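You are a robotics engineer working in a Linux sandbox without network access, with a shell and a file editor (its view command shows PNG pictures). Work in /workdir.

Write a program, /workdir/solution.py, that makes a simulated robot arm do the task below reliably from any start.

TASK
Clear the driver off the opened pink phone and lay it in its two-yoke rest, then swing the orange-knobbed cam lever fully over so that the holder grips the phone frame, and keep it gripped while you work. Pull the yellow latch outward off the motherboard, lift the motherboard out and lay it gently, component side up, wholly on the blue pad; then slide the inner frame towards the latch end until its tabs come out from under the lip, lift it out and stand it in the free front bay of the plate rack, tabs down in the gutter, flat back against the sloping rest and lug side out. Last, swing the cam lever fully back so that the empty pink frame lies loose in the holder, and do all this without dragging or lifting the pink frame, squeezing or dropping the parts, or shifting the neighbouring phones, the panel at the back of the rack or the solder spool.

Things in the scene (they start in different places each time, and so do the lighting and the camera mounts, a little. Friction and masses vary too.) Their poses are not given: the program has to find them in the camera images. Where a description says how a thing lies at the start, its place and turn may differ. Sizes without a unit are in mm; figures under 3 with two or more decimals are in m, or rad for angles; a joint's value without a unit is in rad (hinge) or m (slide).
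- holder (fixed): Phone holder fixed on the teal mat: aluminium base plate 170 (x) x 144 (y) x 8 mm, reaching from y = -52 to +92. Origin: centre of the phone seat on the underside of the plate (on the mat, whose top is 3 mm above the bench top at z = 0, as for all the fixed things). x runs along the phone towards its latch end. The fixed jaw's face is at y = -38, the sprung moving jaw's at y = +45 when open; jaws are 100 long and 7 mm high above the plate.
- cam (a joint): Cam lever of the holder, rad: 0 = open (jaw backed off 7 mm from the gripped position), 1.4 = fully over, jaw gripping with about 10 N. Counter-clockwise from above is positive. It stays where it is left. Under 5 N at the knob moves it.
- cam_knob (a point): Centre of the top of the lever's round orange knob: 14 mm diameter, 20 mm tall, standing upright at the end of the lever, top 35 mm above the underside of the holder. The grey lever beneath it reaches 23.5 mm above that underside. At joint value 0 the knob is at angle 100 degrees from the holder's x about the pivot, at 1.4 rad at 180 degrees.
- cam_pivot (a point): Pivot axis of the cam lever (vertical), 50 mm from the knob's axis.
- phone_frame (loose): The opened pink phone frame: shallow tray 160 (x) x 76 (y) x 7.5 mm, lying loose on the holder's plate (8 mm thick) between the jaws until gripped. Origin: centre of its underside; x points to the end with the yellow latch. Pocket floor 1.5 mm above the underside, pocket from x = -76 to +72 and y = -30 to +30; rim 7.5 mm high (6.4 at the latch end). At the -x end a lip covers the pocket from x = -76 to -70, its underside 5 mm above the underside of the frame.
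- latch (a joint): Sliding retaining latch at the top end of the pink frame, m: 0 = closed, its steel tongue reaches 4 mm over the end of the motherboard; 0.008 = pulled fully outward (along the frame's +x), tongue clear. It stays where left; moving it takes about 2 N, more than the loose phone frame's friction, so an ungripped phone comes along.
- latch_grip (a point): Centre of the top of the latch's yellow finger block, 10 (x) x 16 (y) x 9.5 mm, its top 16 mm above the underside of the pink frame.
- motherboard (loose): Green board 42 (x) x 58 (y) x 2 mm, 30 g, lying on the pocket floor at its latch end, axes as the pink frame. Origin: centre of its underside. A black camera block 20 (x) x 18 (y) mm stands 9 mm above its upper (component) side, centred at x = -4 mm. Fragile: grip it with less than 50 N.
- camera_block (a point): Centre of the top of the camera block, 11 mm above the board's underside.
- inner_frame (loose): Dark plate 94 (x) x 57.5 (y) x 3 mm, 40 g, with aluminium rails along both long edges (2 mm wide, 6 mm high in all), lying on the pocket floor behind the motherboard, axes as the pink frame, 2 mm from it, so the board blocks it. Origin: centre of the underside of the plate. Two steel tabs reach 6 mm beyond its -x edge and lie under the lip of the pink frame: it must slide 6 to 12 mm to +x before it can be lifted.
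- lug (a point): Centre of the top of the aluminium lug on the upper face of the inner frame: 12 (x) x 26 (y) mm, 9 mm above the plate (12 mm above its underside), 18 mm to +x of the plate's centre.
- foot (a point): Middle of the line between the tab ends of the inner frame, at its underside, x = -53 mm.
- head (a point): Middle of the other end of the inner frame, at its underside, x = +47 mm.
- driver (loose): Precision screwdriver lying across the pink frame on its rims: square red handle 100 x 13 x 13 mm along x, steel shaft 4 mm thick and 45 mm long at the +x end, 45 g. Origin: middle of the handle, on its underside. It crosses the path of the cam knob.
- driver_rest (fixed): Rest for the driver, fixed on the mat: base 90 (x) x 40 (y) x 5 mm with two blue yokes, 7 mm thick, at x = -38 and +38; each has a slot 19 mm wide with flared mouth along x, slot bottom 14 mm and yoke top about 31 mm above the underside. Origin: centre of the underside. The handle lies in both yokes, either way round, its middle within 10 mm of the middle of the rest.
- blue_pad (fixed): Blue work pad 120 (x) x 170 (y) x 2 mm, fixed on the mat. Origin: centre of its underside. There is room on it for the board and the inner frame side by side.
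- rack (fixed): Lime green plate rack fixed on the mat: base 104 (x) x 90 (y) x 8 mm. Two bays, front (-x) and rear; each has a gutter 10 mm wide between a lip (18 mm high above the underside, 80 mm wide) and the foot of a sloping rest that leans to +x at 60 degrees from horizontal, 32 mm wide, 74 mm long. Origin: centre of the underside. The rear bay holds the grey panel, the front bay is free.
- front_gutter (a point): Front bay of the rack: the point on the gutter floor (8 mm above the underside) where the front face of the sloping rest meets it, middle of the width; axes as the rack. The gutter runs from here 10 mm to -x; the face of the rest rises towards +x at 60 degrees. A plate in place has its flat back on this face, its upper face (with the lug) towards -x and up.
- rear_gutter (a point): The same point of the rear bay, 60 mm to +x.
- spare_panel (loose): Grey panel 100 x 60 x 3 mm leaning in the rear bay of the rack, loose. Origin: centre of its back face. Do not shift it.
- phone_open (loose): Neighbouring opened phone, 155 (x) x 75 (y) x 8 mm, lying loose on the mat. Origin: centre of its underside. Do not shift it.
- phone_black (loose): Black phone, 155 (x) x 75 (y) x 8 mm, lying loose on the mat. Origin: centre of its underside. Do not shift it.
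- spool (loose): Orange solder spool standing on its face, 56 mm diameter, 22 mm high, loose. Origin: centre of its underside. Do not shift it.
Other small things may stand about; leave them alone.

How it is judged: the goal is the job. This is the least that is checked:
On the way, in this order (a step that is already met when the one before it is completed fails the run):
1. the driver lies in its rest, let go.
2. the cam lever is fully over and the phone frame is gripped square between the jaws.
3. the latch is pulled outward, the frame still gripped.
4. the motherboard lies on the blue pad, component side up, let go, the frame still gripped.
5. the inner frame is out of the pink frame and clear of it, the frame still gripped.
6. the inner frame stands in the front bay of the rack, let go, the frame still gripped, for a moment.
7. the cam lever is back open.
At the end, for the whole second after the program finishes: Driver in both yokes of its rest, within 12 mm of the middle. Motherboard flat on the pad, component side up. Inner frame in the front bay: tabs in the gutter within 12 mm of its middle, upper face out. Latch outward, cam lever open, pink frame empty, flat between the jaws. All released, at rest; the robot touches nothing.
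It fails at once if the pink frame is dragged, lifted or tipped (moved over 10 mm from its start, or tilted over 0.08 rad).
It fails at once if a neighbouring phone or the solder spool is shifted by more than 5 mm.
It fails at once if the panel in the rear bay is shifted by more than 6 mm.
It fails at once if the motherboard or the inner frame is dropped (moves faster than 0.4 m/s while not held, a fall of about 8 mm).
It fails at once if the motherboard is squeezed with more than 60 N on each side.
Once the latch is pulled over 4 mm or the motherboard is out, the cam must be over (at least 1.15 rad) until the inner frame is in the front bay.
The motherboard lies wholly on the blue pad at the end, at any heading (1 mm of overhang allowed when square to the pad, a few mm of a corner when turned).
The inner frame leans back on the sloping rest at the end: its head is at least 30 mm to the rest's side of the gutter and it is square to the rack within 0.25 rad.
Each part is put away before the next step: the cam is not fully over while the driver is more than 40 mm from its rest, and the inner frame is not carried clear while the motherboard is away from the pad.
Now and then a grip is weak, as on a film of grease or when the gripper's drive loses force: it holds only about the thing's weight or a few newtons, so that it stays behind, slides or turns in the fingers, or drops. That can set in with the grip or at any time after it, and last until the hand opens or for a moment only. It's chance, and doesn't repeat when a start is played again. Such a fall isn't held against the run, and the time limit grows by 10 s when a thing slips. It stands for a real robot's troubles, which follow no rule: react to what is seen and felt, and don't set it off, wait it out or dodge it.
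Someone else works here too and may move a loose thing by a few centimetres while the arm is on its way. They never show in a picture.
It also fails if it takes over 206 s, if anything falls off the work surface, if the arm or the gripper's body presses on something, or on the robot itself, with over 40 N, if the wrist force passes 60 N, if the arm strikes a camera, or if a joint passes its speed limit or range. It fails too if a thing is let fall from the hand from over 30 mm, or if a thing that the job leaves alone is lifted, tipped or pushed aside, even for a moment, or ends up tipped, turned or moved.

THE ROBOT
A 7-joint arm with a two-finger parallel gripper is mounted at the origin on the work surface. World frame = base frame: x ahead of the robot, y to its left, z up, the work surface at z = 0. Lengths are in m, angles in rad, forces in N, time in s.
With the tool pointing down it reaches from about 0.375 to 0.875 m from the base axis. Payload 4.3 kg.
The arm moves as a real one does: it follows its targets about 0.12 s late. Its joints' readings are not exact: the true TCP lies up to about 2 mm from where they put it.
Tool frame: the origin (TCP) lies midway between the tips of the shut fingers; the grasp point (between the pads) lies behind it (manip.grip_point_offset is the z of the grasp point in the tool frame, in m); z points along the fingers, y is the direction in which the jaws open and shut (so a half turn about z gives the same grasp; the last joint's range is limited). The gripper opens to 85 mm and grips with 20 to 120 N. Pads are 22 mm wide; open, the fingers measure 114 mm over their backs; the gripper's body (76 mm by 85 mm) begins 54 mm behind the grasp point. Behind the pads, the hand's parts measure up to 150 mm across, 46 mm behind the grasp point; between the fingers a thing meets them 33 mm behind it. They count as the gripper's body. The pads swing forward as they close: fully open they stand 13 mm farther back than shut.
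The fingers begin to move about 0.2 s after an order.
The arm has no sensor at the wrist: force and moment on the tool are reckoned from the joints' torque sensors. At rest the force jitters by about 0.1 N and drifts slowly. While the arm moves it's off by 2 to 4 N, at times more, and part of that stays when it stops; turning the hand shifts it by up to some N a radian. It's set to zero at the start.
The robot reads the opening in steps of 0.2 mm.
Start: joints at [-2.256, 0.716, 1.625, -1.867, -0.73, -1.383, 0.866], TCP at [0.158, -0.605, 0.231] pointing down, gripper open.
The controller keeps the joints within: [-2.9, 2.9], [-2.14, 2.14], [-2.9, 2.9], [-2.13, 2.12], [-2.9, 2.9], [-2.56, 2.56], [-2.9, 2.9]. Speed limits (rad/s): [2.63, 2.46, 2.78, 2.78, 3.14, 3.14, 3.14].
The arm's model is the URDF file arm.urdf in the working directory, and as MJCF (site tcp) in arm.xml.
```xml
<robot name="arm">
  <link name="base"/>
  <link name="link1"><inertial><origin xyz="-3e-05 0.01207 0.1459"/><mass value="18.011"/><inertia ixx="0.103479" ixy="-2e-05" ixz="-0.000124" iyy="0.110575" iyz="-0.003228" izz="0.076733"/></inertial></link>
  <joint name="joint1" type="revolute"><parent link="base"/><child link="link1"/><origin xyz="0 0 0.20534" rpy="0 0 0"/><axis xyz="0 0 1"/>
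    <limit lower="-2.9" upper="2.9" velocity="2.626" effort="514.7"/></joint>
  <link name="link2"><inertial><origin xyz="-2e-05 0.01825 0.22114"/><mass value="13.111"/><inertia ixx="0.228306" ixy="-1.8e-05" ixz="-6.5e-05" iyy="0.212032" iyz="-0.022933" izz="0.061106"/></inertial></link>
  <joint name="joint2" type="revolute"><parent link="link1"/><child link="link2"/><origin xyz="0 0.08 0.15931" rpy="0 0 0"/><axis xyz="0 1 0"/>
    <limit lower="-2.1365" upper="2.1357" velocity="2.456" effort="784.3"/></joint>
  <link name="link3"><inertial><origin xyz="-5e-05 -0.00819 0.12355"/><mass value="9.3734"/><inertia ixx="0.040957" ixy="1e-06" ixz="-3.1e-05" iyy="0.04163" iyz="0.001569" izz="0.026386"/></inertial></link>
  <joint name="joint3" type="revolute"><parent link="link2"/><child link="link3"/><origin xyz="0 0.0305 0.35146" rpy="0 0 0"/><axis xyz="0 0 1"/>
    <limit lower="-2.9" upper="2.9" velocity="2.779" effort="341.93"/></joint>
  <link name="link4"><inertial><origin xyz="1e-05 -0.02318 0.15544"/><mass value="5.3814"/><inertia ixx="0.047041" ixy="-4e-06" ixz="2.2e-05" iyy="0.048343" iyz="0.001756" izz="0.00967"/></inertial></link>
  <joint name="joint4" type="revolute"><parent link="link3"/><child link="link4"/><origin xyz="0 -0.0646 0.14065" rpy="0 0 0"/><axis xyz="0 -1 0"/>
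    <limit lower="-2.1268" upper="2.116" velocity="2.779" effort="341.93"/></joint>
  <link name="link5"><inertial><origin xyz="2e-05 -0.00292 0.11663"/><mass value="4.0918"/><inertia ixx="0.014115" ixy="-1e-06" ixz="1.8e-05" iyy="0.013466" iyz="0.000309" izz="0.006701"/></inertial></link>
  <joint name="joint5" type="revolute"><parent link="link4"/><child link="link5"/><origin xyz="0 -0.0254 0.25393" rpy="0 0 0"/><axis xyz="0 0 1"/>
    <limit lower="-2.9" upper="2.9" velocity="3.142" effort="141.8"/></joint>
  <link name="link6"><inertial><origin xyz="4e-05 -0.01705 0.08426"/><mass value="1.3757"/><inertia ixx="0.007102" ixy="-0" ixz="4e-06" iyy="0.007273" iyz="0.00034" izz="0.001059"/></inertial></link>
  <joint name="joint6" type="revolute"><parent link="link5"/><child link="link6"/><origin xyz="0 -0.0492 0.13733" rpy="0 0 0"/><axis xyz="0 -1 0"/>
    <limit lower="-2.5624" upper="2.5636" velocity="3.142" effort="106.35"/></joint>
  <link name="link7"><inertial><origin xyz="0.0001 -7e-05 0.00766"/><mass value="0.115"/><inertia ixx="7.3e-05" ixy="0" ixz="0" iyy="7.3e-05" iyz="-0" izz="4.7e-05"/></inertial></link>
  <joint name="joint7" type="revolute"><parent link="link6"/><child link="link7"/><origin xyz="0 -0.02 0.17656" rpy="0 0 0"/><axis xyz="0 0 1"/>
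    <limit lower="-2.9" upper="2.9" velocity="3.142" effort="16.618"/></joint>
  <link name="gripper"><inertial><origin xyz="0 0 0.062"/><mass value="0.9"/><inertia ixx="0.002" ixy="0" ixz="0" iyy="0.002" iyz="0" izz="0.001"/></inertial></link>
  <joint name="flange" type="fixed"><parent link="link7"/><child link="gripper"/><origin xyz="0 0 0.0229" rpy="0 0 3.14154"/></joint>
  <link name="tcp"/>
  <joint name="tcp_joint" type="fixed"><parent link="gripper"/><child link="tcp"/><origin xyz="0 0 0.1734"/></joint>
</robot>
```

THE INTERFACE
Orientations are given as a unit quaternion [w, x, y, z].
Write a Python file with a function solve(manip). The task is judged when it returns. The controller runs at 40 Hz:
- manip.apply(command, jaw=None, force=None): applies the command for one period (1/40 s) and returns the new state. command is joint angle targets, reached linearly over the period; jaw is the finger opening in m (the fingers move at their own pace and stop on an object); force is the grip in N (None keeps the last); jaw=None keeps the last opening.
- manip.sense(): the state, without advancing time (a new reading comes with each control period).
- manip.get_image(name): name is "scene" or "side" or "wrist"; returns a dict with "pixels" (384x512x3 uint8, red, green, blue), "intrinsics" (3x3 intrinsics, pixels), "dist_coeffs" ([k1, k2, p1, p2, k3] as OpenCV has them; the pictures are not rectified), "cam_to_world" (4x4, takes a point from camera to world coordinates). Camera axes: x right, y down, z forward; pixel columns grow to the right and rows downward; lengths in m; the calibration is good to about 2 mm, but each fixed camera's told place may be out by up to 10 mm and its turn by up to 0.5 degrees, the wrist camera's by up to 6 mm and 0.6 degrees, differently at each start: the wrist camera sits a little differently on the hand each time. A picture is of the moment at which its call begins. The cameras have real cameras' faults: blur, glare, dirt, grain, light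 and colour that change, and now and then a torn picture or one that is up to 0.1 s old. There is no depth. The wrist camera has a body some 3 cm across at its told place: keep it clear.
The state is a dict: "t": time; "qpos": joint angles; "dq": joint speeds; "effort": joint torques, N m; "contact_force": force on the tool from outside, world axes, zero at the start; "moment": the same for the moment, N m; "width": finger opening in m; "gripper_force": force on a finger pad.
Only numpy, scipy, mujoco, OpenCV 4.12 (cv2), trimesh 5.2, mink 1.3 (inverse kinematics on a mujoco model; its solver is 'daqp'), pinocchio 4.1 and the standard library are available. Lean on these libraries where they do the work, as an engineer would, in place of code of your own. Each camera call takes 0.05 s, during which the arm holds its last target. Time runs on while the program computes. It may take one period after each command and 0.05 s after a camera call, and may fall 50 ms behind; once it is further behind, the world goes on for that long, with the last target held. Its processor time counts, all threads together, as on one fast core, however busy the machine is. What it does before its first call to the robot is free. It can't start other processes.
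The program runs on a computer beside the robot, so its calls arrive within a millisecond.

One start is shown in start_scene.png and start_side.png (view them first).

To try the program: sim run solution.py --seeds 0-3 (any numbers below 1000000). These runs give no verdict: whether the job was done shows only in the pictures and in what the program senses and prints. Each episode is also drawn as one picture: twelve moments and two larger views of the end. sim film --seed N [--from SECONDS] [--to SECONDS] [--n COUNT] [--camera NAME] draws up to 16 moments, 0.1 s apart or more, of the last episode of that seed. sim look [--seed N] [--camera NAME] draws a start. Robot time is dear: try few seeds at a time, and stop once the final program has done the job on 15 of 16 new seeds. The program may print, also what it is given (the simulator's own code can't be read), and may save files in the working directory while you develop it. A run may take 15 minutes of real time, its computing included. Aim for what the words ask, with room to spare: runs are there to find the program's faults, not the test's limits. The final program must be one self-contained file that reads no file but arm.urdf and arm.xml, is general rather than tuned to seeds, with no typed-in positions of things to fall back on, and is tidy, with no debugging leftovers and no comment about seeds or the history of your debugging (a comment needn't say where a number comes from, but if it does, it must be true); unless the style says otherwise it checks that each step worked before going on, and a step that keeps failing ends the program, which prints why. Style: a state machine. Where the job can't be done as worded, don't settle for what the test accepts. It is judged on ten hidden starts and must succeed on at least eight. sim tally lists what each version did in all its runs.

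```bash
cd /workdir; ls -la; cat arm.xml; sim --help; nproc; free -g
```

View /workdir/start_scene.png

View /workdir/start_side.png

```text
total 548
drwxr-xr-x  3 agent agent   4096 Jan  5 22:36 .
drwxr-xr-x 23 root  root    4096 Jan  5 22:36 ..
-rw-r--r--  1 agent agent   3497 Jan  1  1970 arm.urdf
-rw-r--r--  1 agent agent   2430 Jan  1  1970 arm.xml
drwxr-xr-x  2 agent agent   4096 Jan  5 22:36 pics
-rw-r--r--  1 agent agent 217547 Jan  1  1970 start_scene.png
-rw-r--r--  1 agent agent 315720 Jan  1  1970 start_side.png
<mujoco model="arm">
  <compiler angle="radian" eulerseq="XYZ"/>
  <worldbody>
    <body name="link1" pos="0 0 0.20534" euler="0 0 0">
      <joint name="joint1" axis="0 0 1" range="-2.9 2.9" armature="33.3"/>
      <inertial pos="-3e-05 0.01207 0.1459" mass="18.011" fullinertia="0.103479 0.110575 0.076733 -2e-05 -0.000124 -0.003228"/>
      <body name="link2" pos="0 0.08 0.15931" euler="0 0 0">
        <joint name="joint2" axis="0 1 0" range="-2.1365 2.1357" armature="64.1"/>
        <inertial pos="-2e-05 0.01825 0.22114" mass="13.111" fullinertia="0.228306 0.212032 0.061106 -1.8e-05 -6.5e-05 -0.022933"/>
        <body name="link3" pos="0 0.0305 0.35146" euler="0 0 0">
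          <joint name="joint3" axis="0 0 1" range="-2.9 2.9" armature="18.8"/>
          <inertial pos="-5e-05 -0.00819 0.12355" mass="9.3734" fullinertia="0.040957 0.04163 0.026386 1e-06 -3.1e-05 0.001569"/>
          <body name="link4" pos="0 -0.0646 0.14065" euler="0 0 0">
            <joint name="joint4" axis="0 -1 0" range="-2.1268 2.116" armature="18.7"/>
            <inertial pos="1e-05 -0.02318 0.15544" mass="5.3814" fullinertia="0.047041 0.048343 0.00967 -4e-06 2.2e-05 0.001756"/>
            <body name="link5" pos="0 -0.0254 0.25393" euler="0 0 0">
              <joint name="joint5" axis="0 0 1" range="-2.9 2.9" armature="3.79"/>
              <inertial pos="2e-05 -0.00292 0.11663" mass="4.0918" fullinertia="0.014115 0.013466 0.006701 -1e-06 1.8e-05 0.000309"/>
              <body name="link6" pos="0 -0.0492 0.13733" euler="0 0 0">
                <joint name="joint6" axis="0 -1 0" range="-2.5624 2.5636" armature="2.15"/>
                <inertial pos="4e-05 -0.01705 0.08426" mass="1.3757" fullinertia="0.007102 0.007273 0.001059 -0 4e-06 0.00034"/>
                <body name="link7" pos="0 -0.02 0.17656" euler="0 0 0">
                  <joint name="joint7" axis="0 0 1" range="-2.9 2.9" armature="0.109"/>
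                  <inertial pos="0.0001 -7e-05 0.00766" mass="0.115" fullinertia="7.3e-05 7.3e-05 4.7e-05 0 0 -0"/>
                  <body name="gripper" pos="0 0 0.0229" euler="0 0 3.14154">
                    <inertial pos="0 0 0.062" mass="0.9" diaginertia="0.002 0.002 0.001"/>
                    <site name="tcp" pos="0 0 0.1734"/>
                  </body>
                </body>
              </body>
            </body>
          </body>
        </body>
      </body>
    </body>
  </worldbody>
</mujoco>usage: sim [-h] {run,look,film,tally} ...

positional arguments:
  {run,look,film,tally}

options:
  -h, --help            show this help message and exit
4
               total        used        free      shared  buff/cache   available
Mem:               7           0           6           0           0           7
Swap:              0           0           0
```

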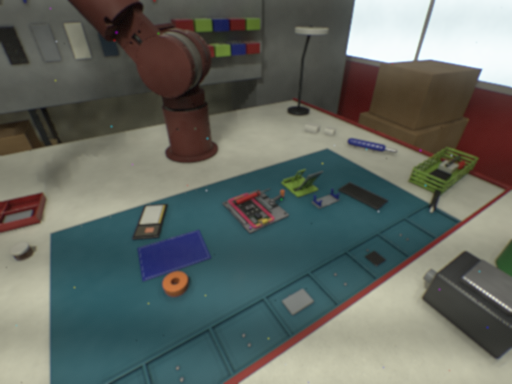

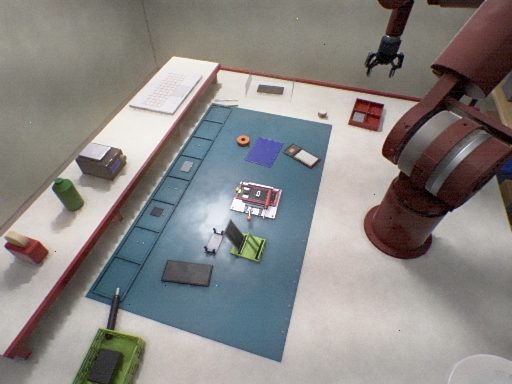

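```bash
cd /workdir; for c in run look film tally; do sim $c --help; done; ls pics; sim look --seed 1; sim look --seed 1 --camera wrist; sim tally; python -c "import matplotlib; print(matplotlib.__version__)"; pip list 2>/dev/null
```

```text
usage: sim run [-h] [--seeds SEEDS] [--film] program

positional arguments:
  program

options:
  -h, --help     show this help message and exit
  --seeds SEEDS
  --film
usage: sim look [-h] [--seed SEED] [--camera CAMERA]

options:
  -h, --help       show this help message and exit
  --seed SEED
  --camera CAMERA
usage: sim film [-h] [--seed SEED] [--from START] [--to STOP] [--n N]
                [--camera CAMERA]

options:
  -h, --help       show this help message and exit
  --seed SEED
  --from START
  --to STOP
  --n N
  --camera CAMERA
usage: sim tally [-h] [program]

positional arguments:
  program

options:
  -h, --help  show this help message and exit
picture: /workdir/pics/look_1.png
picture: /workdir/pics/look_2.png
no runs yet
Traceback (most recent call last):
  File "<string>", line 1, in <module>
    import matplotlib; print(matplotlib.__version__)
    ^^^^^^^^^^^^^^^^^
ModuleNotFoundError: No module named 'matplotlib'
```

View /workdir/pics/look_1.png

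View /workdir/pics/look_2.png

```bash
cd /workdir; for s in 2 3 4 5 6 7; do sim look --seed $s --camera side; done; python -c "
import cv2,numpy as np
I=[cv2.imread(f'pics/look_{i}.png') for i in range(3,9)]
print(I[0].shape)
cv2.imwrite('m.png',np.vstack([np.hstack(I[:3]),np.hstack(I[3:])]))"
```

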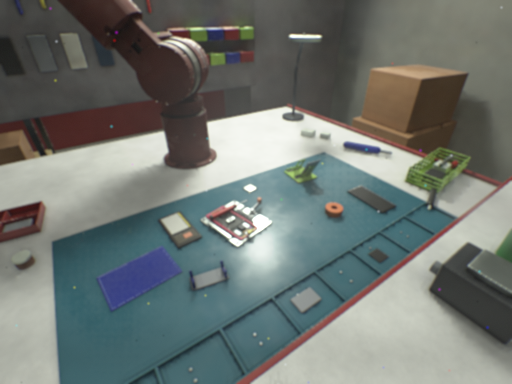

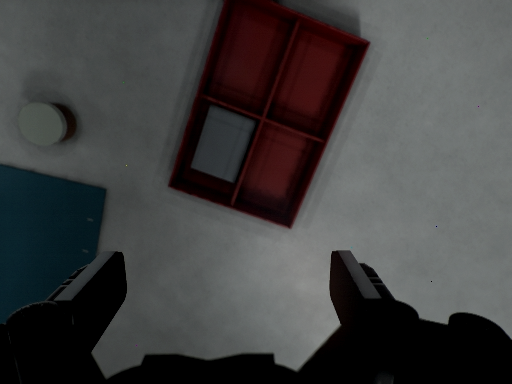

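```text
picture: /workdir/pics/look_3.png
picture: /workdir/pics/look_4.png
picture: /workdir/pics/look_5.png
picture: /workdir/pics/look_6.png
picture: /workdir/pics/look_7.png
picture: /workdir/pics/look_8.png
(384, 512, 3)
```

View /workdir/m.png

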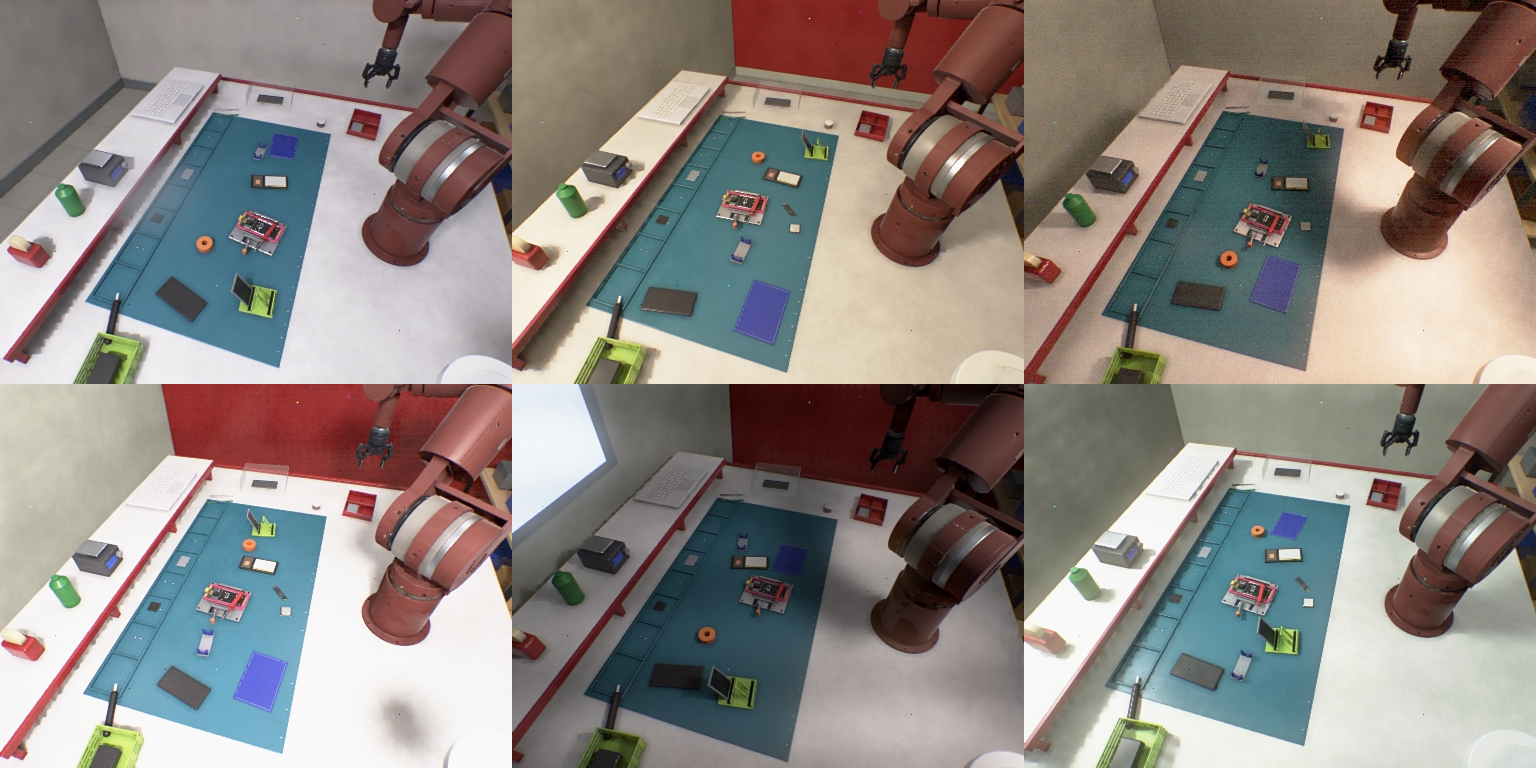

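```bash
cd /workdir; mkdir -p dev data; cat > dev/p0.py <<'E'
import numpy as np
def solve(manip):
    np.set_printoptions(precision=4,suppress=True)
    print(manip.sense(), manip.grip_point_offset, [a for a in dir(manip) if not a.startswith('_')])
    import mujoco
    m=mujoco.MjModel.from_xml_path('arm.xml'); d=mujoco.MjData(m)
    d.qpos[:]=manip.sense()['qpos']; mujoco.mj_kinematics(m,d)
    T=np.eye(4);T[:3,:3]=d.site_xmat[0].reshape(3,3);T[:3,3]=d.site_xpos[0];print(T)
    for n in ['scene','side','wrist']:
        im=manip.get_image(n)
        print(n,{k:v for k,v in im.items() if k!='pixels'})
    print(np.linalg.inv(T)@im['cam_to_world'])
    q=manip.sense()['qpos']
    for i in range(50):
        s=manip.apply(q,jaw=0.0,force=20); print(round(s['t'],3),s['width'],s['gripper_force'],s['contact_force'])
E
sim run dev/p0.py --seeds 0
```

```text
seed 0: ran (2.7 s)
  peaks (forces smoothed over 0.04 s; joint_speed as a share of its limit): {'wrist_N': 0.11, 'joint_speed': 0.0}
  printed:
    {'t': 0.0, 'qpos': array([-2.2564,  0.7162,  1.6243, -1.8671, -0.7299, -1.3833,  0.8659]), 'dq': array([-0.0013, -0.0005, -0.001 , -0.0001,  0.0006,  0.0018,  0.0002]), 'effort': array([ -0.045 , -87.1585,  20.7633,  23.8451,  -1.6865,   0.0006,
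             0.044 ]), 'contact_force': array([0., 0., 0.]), 'moment': array([-0.0018, -0.0011, -0.0026]), 'gripper_force': 0.0, 'width': 0.08536} -0.0187 ['Unreachable', 'apply', 'get_image', 'grip_point_offset', 'sense']
    [[ 0.253  -0.9675  0.0001  0.158 ]
     [-0.9675 -0.253   0.0008 -0.6045]
     [-0.0007 -0.0003 -1.      0.2309]
     [ 0.      0.      0.      1.    ]]
    scene {'intrinsics': array([[267.2   ,   0.    , 264.4143],
           [  0.    , 267.2   , 198.3571],
           [  0.    ,   0.    ,   1.    ]]), 'dist_coeffs': array([-0.0295,  0.    ,  0.    ,  0.    ,  0.    ]), 'cam_to_world': array([[ 0.5452,  0.5037, -0.6701,  1.0921],
           [ 0.8383, -0.3232,  0.4391, -0.3379],
           [ 0.0046, -0.8011, -0.5985,  0.5645],
           [ 0.    ,  0.    ,  0.    ,  1.    ]])}
    side {'intrinsics': array([[314.928,   0.   , 248.756],
           [  0.   , 314.112, 193.3  ],
           [  0.   ,   0.   ,   1.   ]]), 'dist_coeffs': array([-0.0514,  0.0538, -0.0002,  0.0007, -0.0175]), 'cam_to_world': array([[-0.9549, -0.2312,  0.1861,  0.3295],
           [-0.2964,  0.7091, -0.6398,  0.75  ],
           [ 0.016 , -0.6661, -0.7457,  0.9096],
           [ 0.    ,  0.    ,  0.    ,  1.    ]])}
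    wrist {'intrinsics': array([[337.7067,   0.    , 253.1533],
           [  0.    , 337.7067, 191.6067],
           [  0.    ,   0.    ,   1.    ]]), 'dist_coeffs': array([0.043, 0.   , 0.   , 0.   , 0.   ]), 'cam_to_world': array([[-0.9674, -0.2443, -0.0669,  0.1677],
           [-0.2533,  0.9326,  0.2572, -0.6711],
           [-0.0005,  0.2657, -0.9641,  0.3728],
           [ 0.    ,  0.    ,  0.    ,  1.    ]])}
    [[ 0.0003 -0.9642 -0.265   0.0668]
     [ 1.      0.0003 -0.0001  0.0075]
     [ 0.0002 -0.265   0.9642 -0.142 ]
     [ 0.      0.      0.      1.    ]]
    0.175 0.08536 0.0 [ 0.0047  0.0332 -0.0104]
    0.2 0.08536 0.0 [-0.1318 -0.0408 -0.1288]
    0.225 0.08536 0.0 [ 0.0639 -0.0086 -0.0832]
    0.25 0.08536 0.0 [-0.0771 -0.1067 -0.0151]
    0.275 0.08536 0.0 [-0.0145 -0.0011  0.0211]
    0.3 0.08536 0.0 [-0.0823 -0.0251 -0.0413]
    0.325 0.08536 0.0 [-0.0607  0.0213  0.0101]
    0.35 0.08536 0.0 [-0.0008  0.0587 -0.0059]
    0.375 0.083032 0.0 [-0.0204 -0.0398 -0.2025]
    0.4 0.079928 0.0 [0.0036 0.01   0.0193]
    0.425 0.07663 0.0 [-0.0503 -0.0305 -0.0321]
    0.45 0.073138 0.0 [ 0.0248 -0.0704  0.0169]
    0.475 0.06984 0.0 [-0.0074 -0.0939 -0.1104]
    0.5 0.066348 0.0 [-0.0196 -0.0793 -0.0342]
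    0.525 0.062662 0.0 [-0.0419 -0.056  -0.0652]
    0.55 0.058976 0.0 [-0.0583 -0.149  -0.0714]
    0.575 0.05529 0.0 [-0.0104 -0.0242 -0.1361]
    0.6 0.051604 0.0 [-0.0358 -0.1205 -0.0123]
    0.625 0.047724 0.0 [-0.0836 -0.0557 -0.0649]
    0.65 0.044038 0.0 [-0.0406 -0.051   0.0209]
    0.675 0.040158 0.0 [-0.0393 -0.0243  0.0333]
    0.7 0.036084 0.0 [-0.1089 -0.0744 -0.0028]
    0.725 0.032203999999999997 0.0 [ 0.0014 -0.0773 -0.064 ]
    0.75 0.028324 0.0 [ 0.0592 -0.009   0.1003]
    0.775 0.02425 0.0 [-0.0386 -0.0718 -0.082 ]
    0.8 0.020176 0.0 [-0.0804 -0.0063  0.0994]
    0.825 0.016296 0.0 [-0.0401 -0.0481 -0.0857]
    0.85 0.012222 0.0 [ 0.0021 -0.0646 -0.0434]
    0.875 0.008342 0.0 [ 0.0294  0.0381 -0.0288]
    0.9 0.004656 0.0 [ 0.0183 -0.0322  0.0098]
    0.925 0.001164 0.0 [ 0.015  -0.0251 -0.0752]
    0.95 0.000194 0.0 [ 0.0046 -0.1653  0.0537]
    0.975 0.0 0.0 [ 0.068  -0.0186 -0.0603]
    1.0 0.0 0.0 [ 0.0431 -0.0547 -0.0699]
    1.025 0.0 0.0 [ 0.1904 -0.0044 -0.1229]
    1.05 0.0 0.0 [-0.0086 -0.1292 -0.062 ]
    1.075 0.0 0.0 [-0.0503 -0.0784 -0.0297]
    1.1 0.0 0.0 [ 0.0218 -0.0445 -0.0474]
    1.125 0.0 0.0 [-0.0018 -0.0765 -0.0337]
    1.15 0.0 0.0 [ 0.0724 -0.0514 -0.0556]
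    1.175 0.0 0.0 [ 0.0777 -0.1617 -0.0909]
    1.2 0.0 0.0 [ 0.0954  0.0089 -0.0897]
    1.225 0.0 0.0 [ 0.1096 -0.1049  0.0513]
    1.25 0.0 0.0 [ 0.0452 -0.0582 -0.0914]
    1.275 0.0 0.0 [ 0.1007 -0.1045  0.012 ]
    1.3 0.0 0.0 [ 0.1035 -0.1068 -0.0157]
    1.325 0.0 0.0 [ 0.0705 -0.0921 -0.0361]
    1.35 0.0 0.0 [ 0.1196 -0.1799  0.0382]
    1.375 0.0 0.0 [ 0.1333 -0.1068 -0.0014]
    1.4 0.0 0.0 [ 0.1014 -0.0262 -0.0531]
seed 0 drawn, picture: /workdir/pics/film_1_0.png
1 run
```

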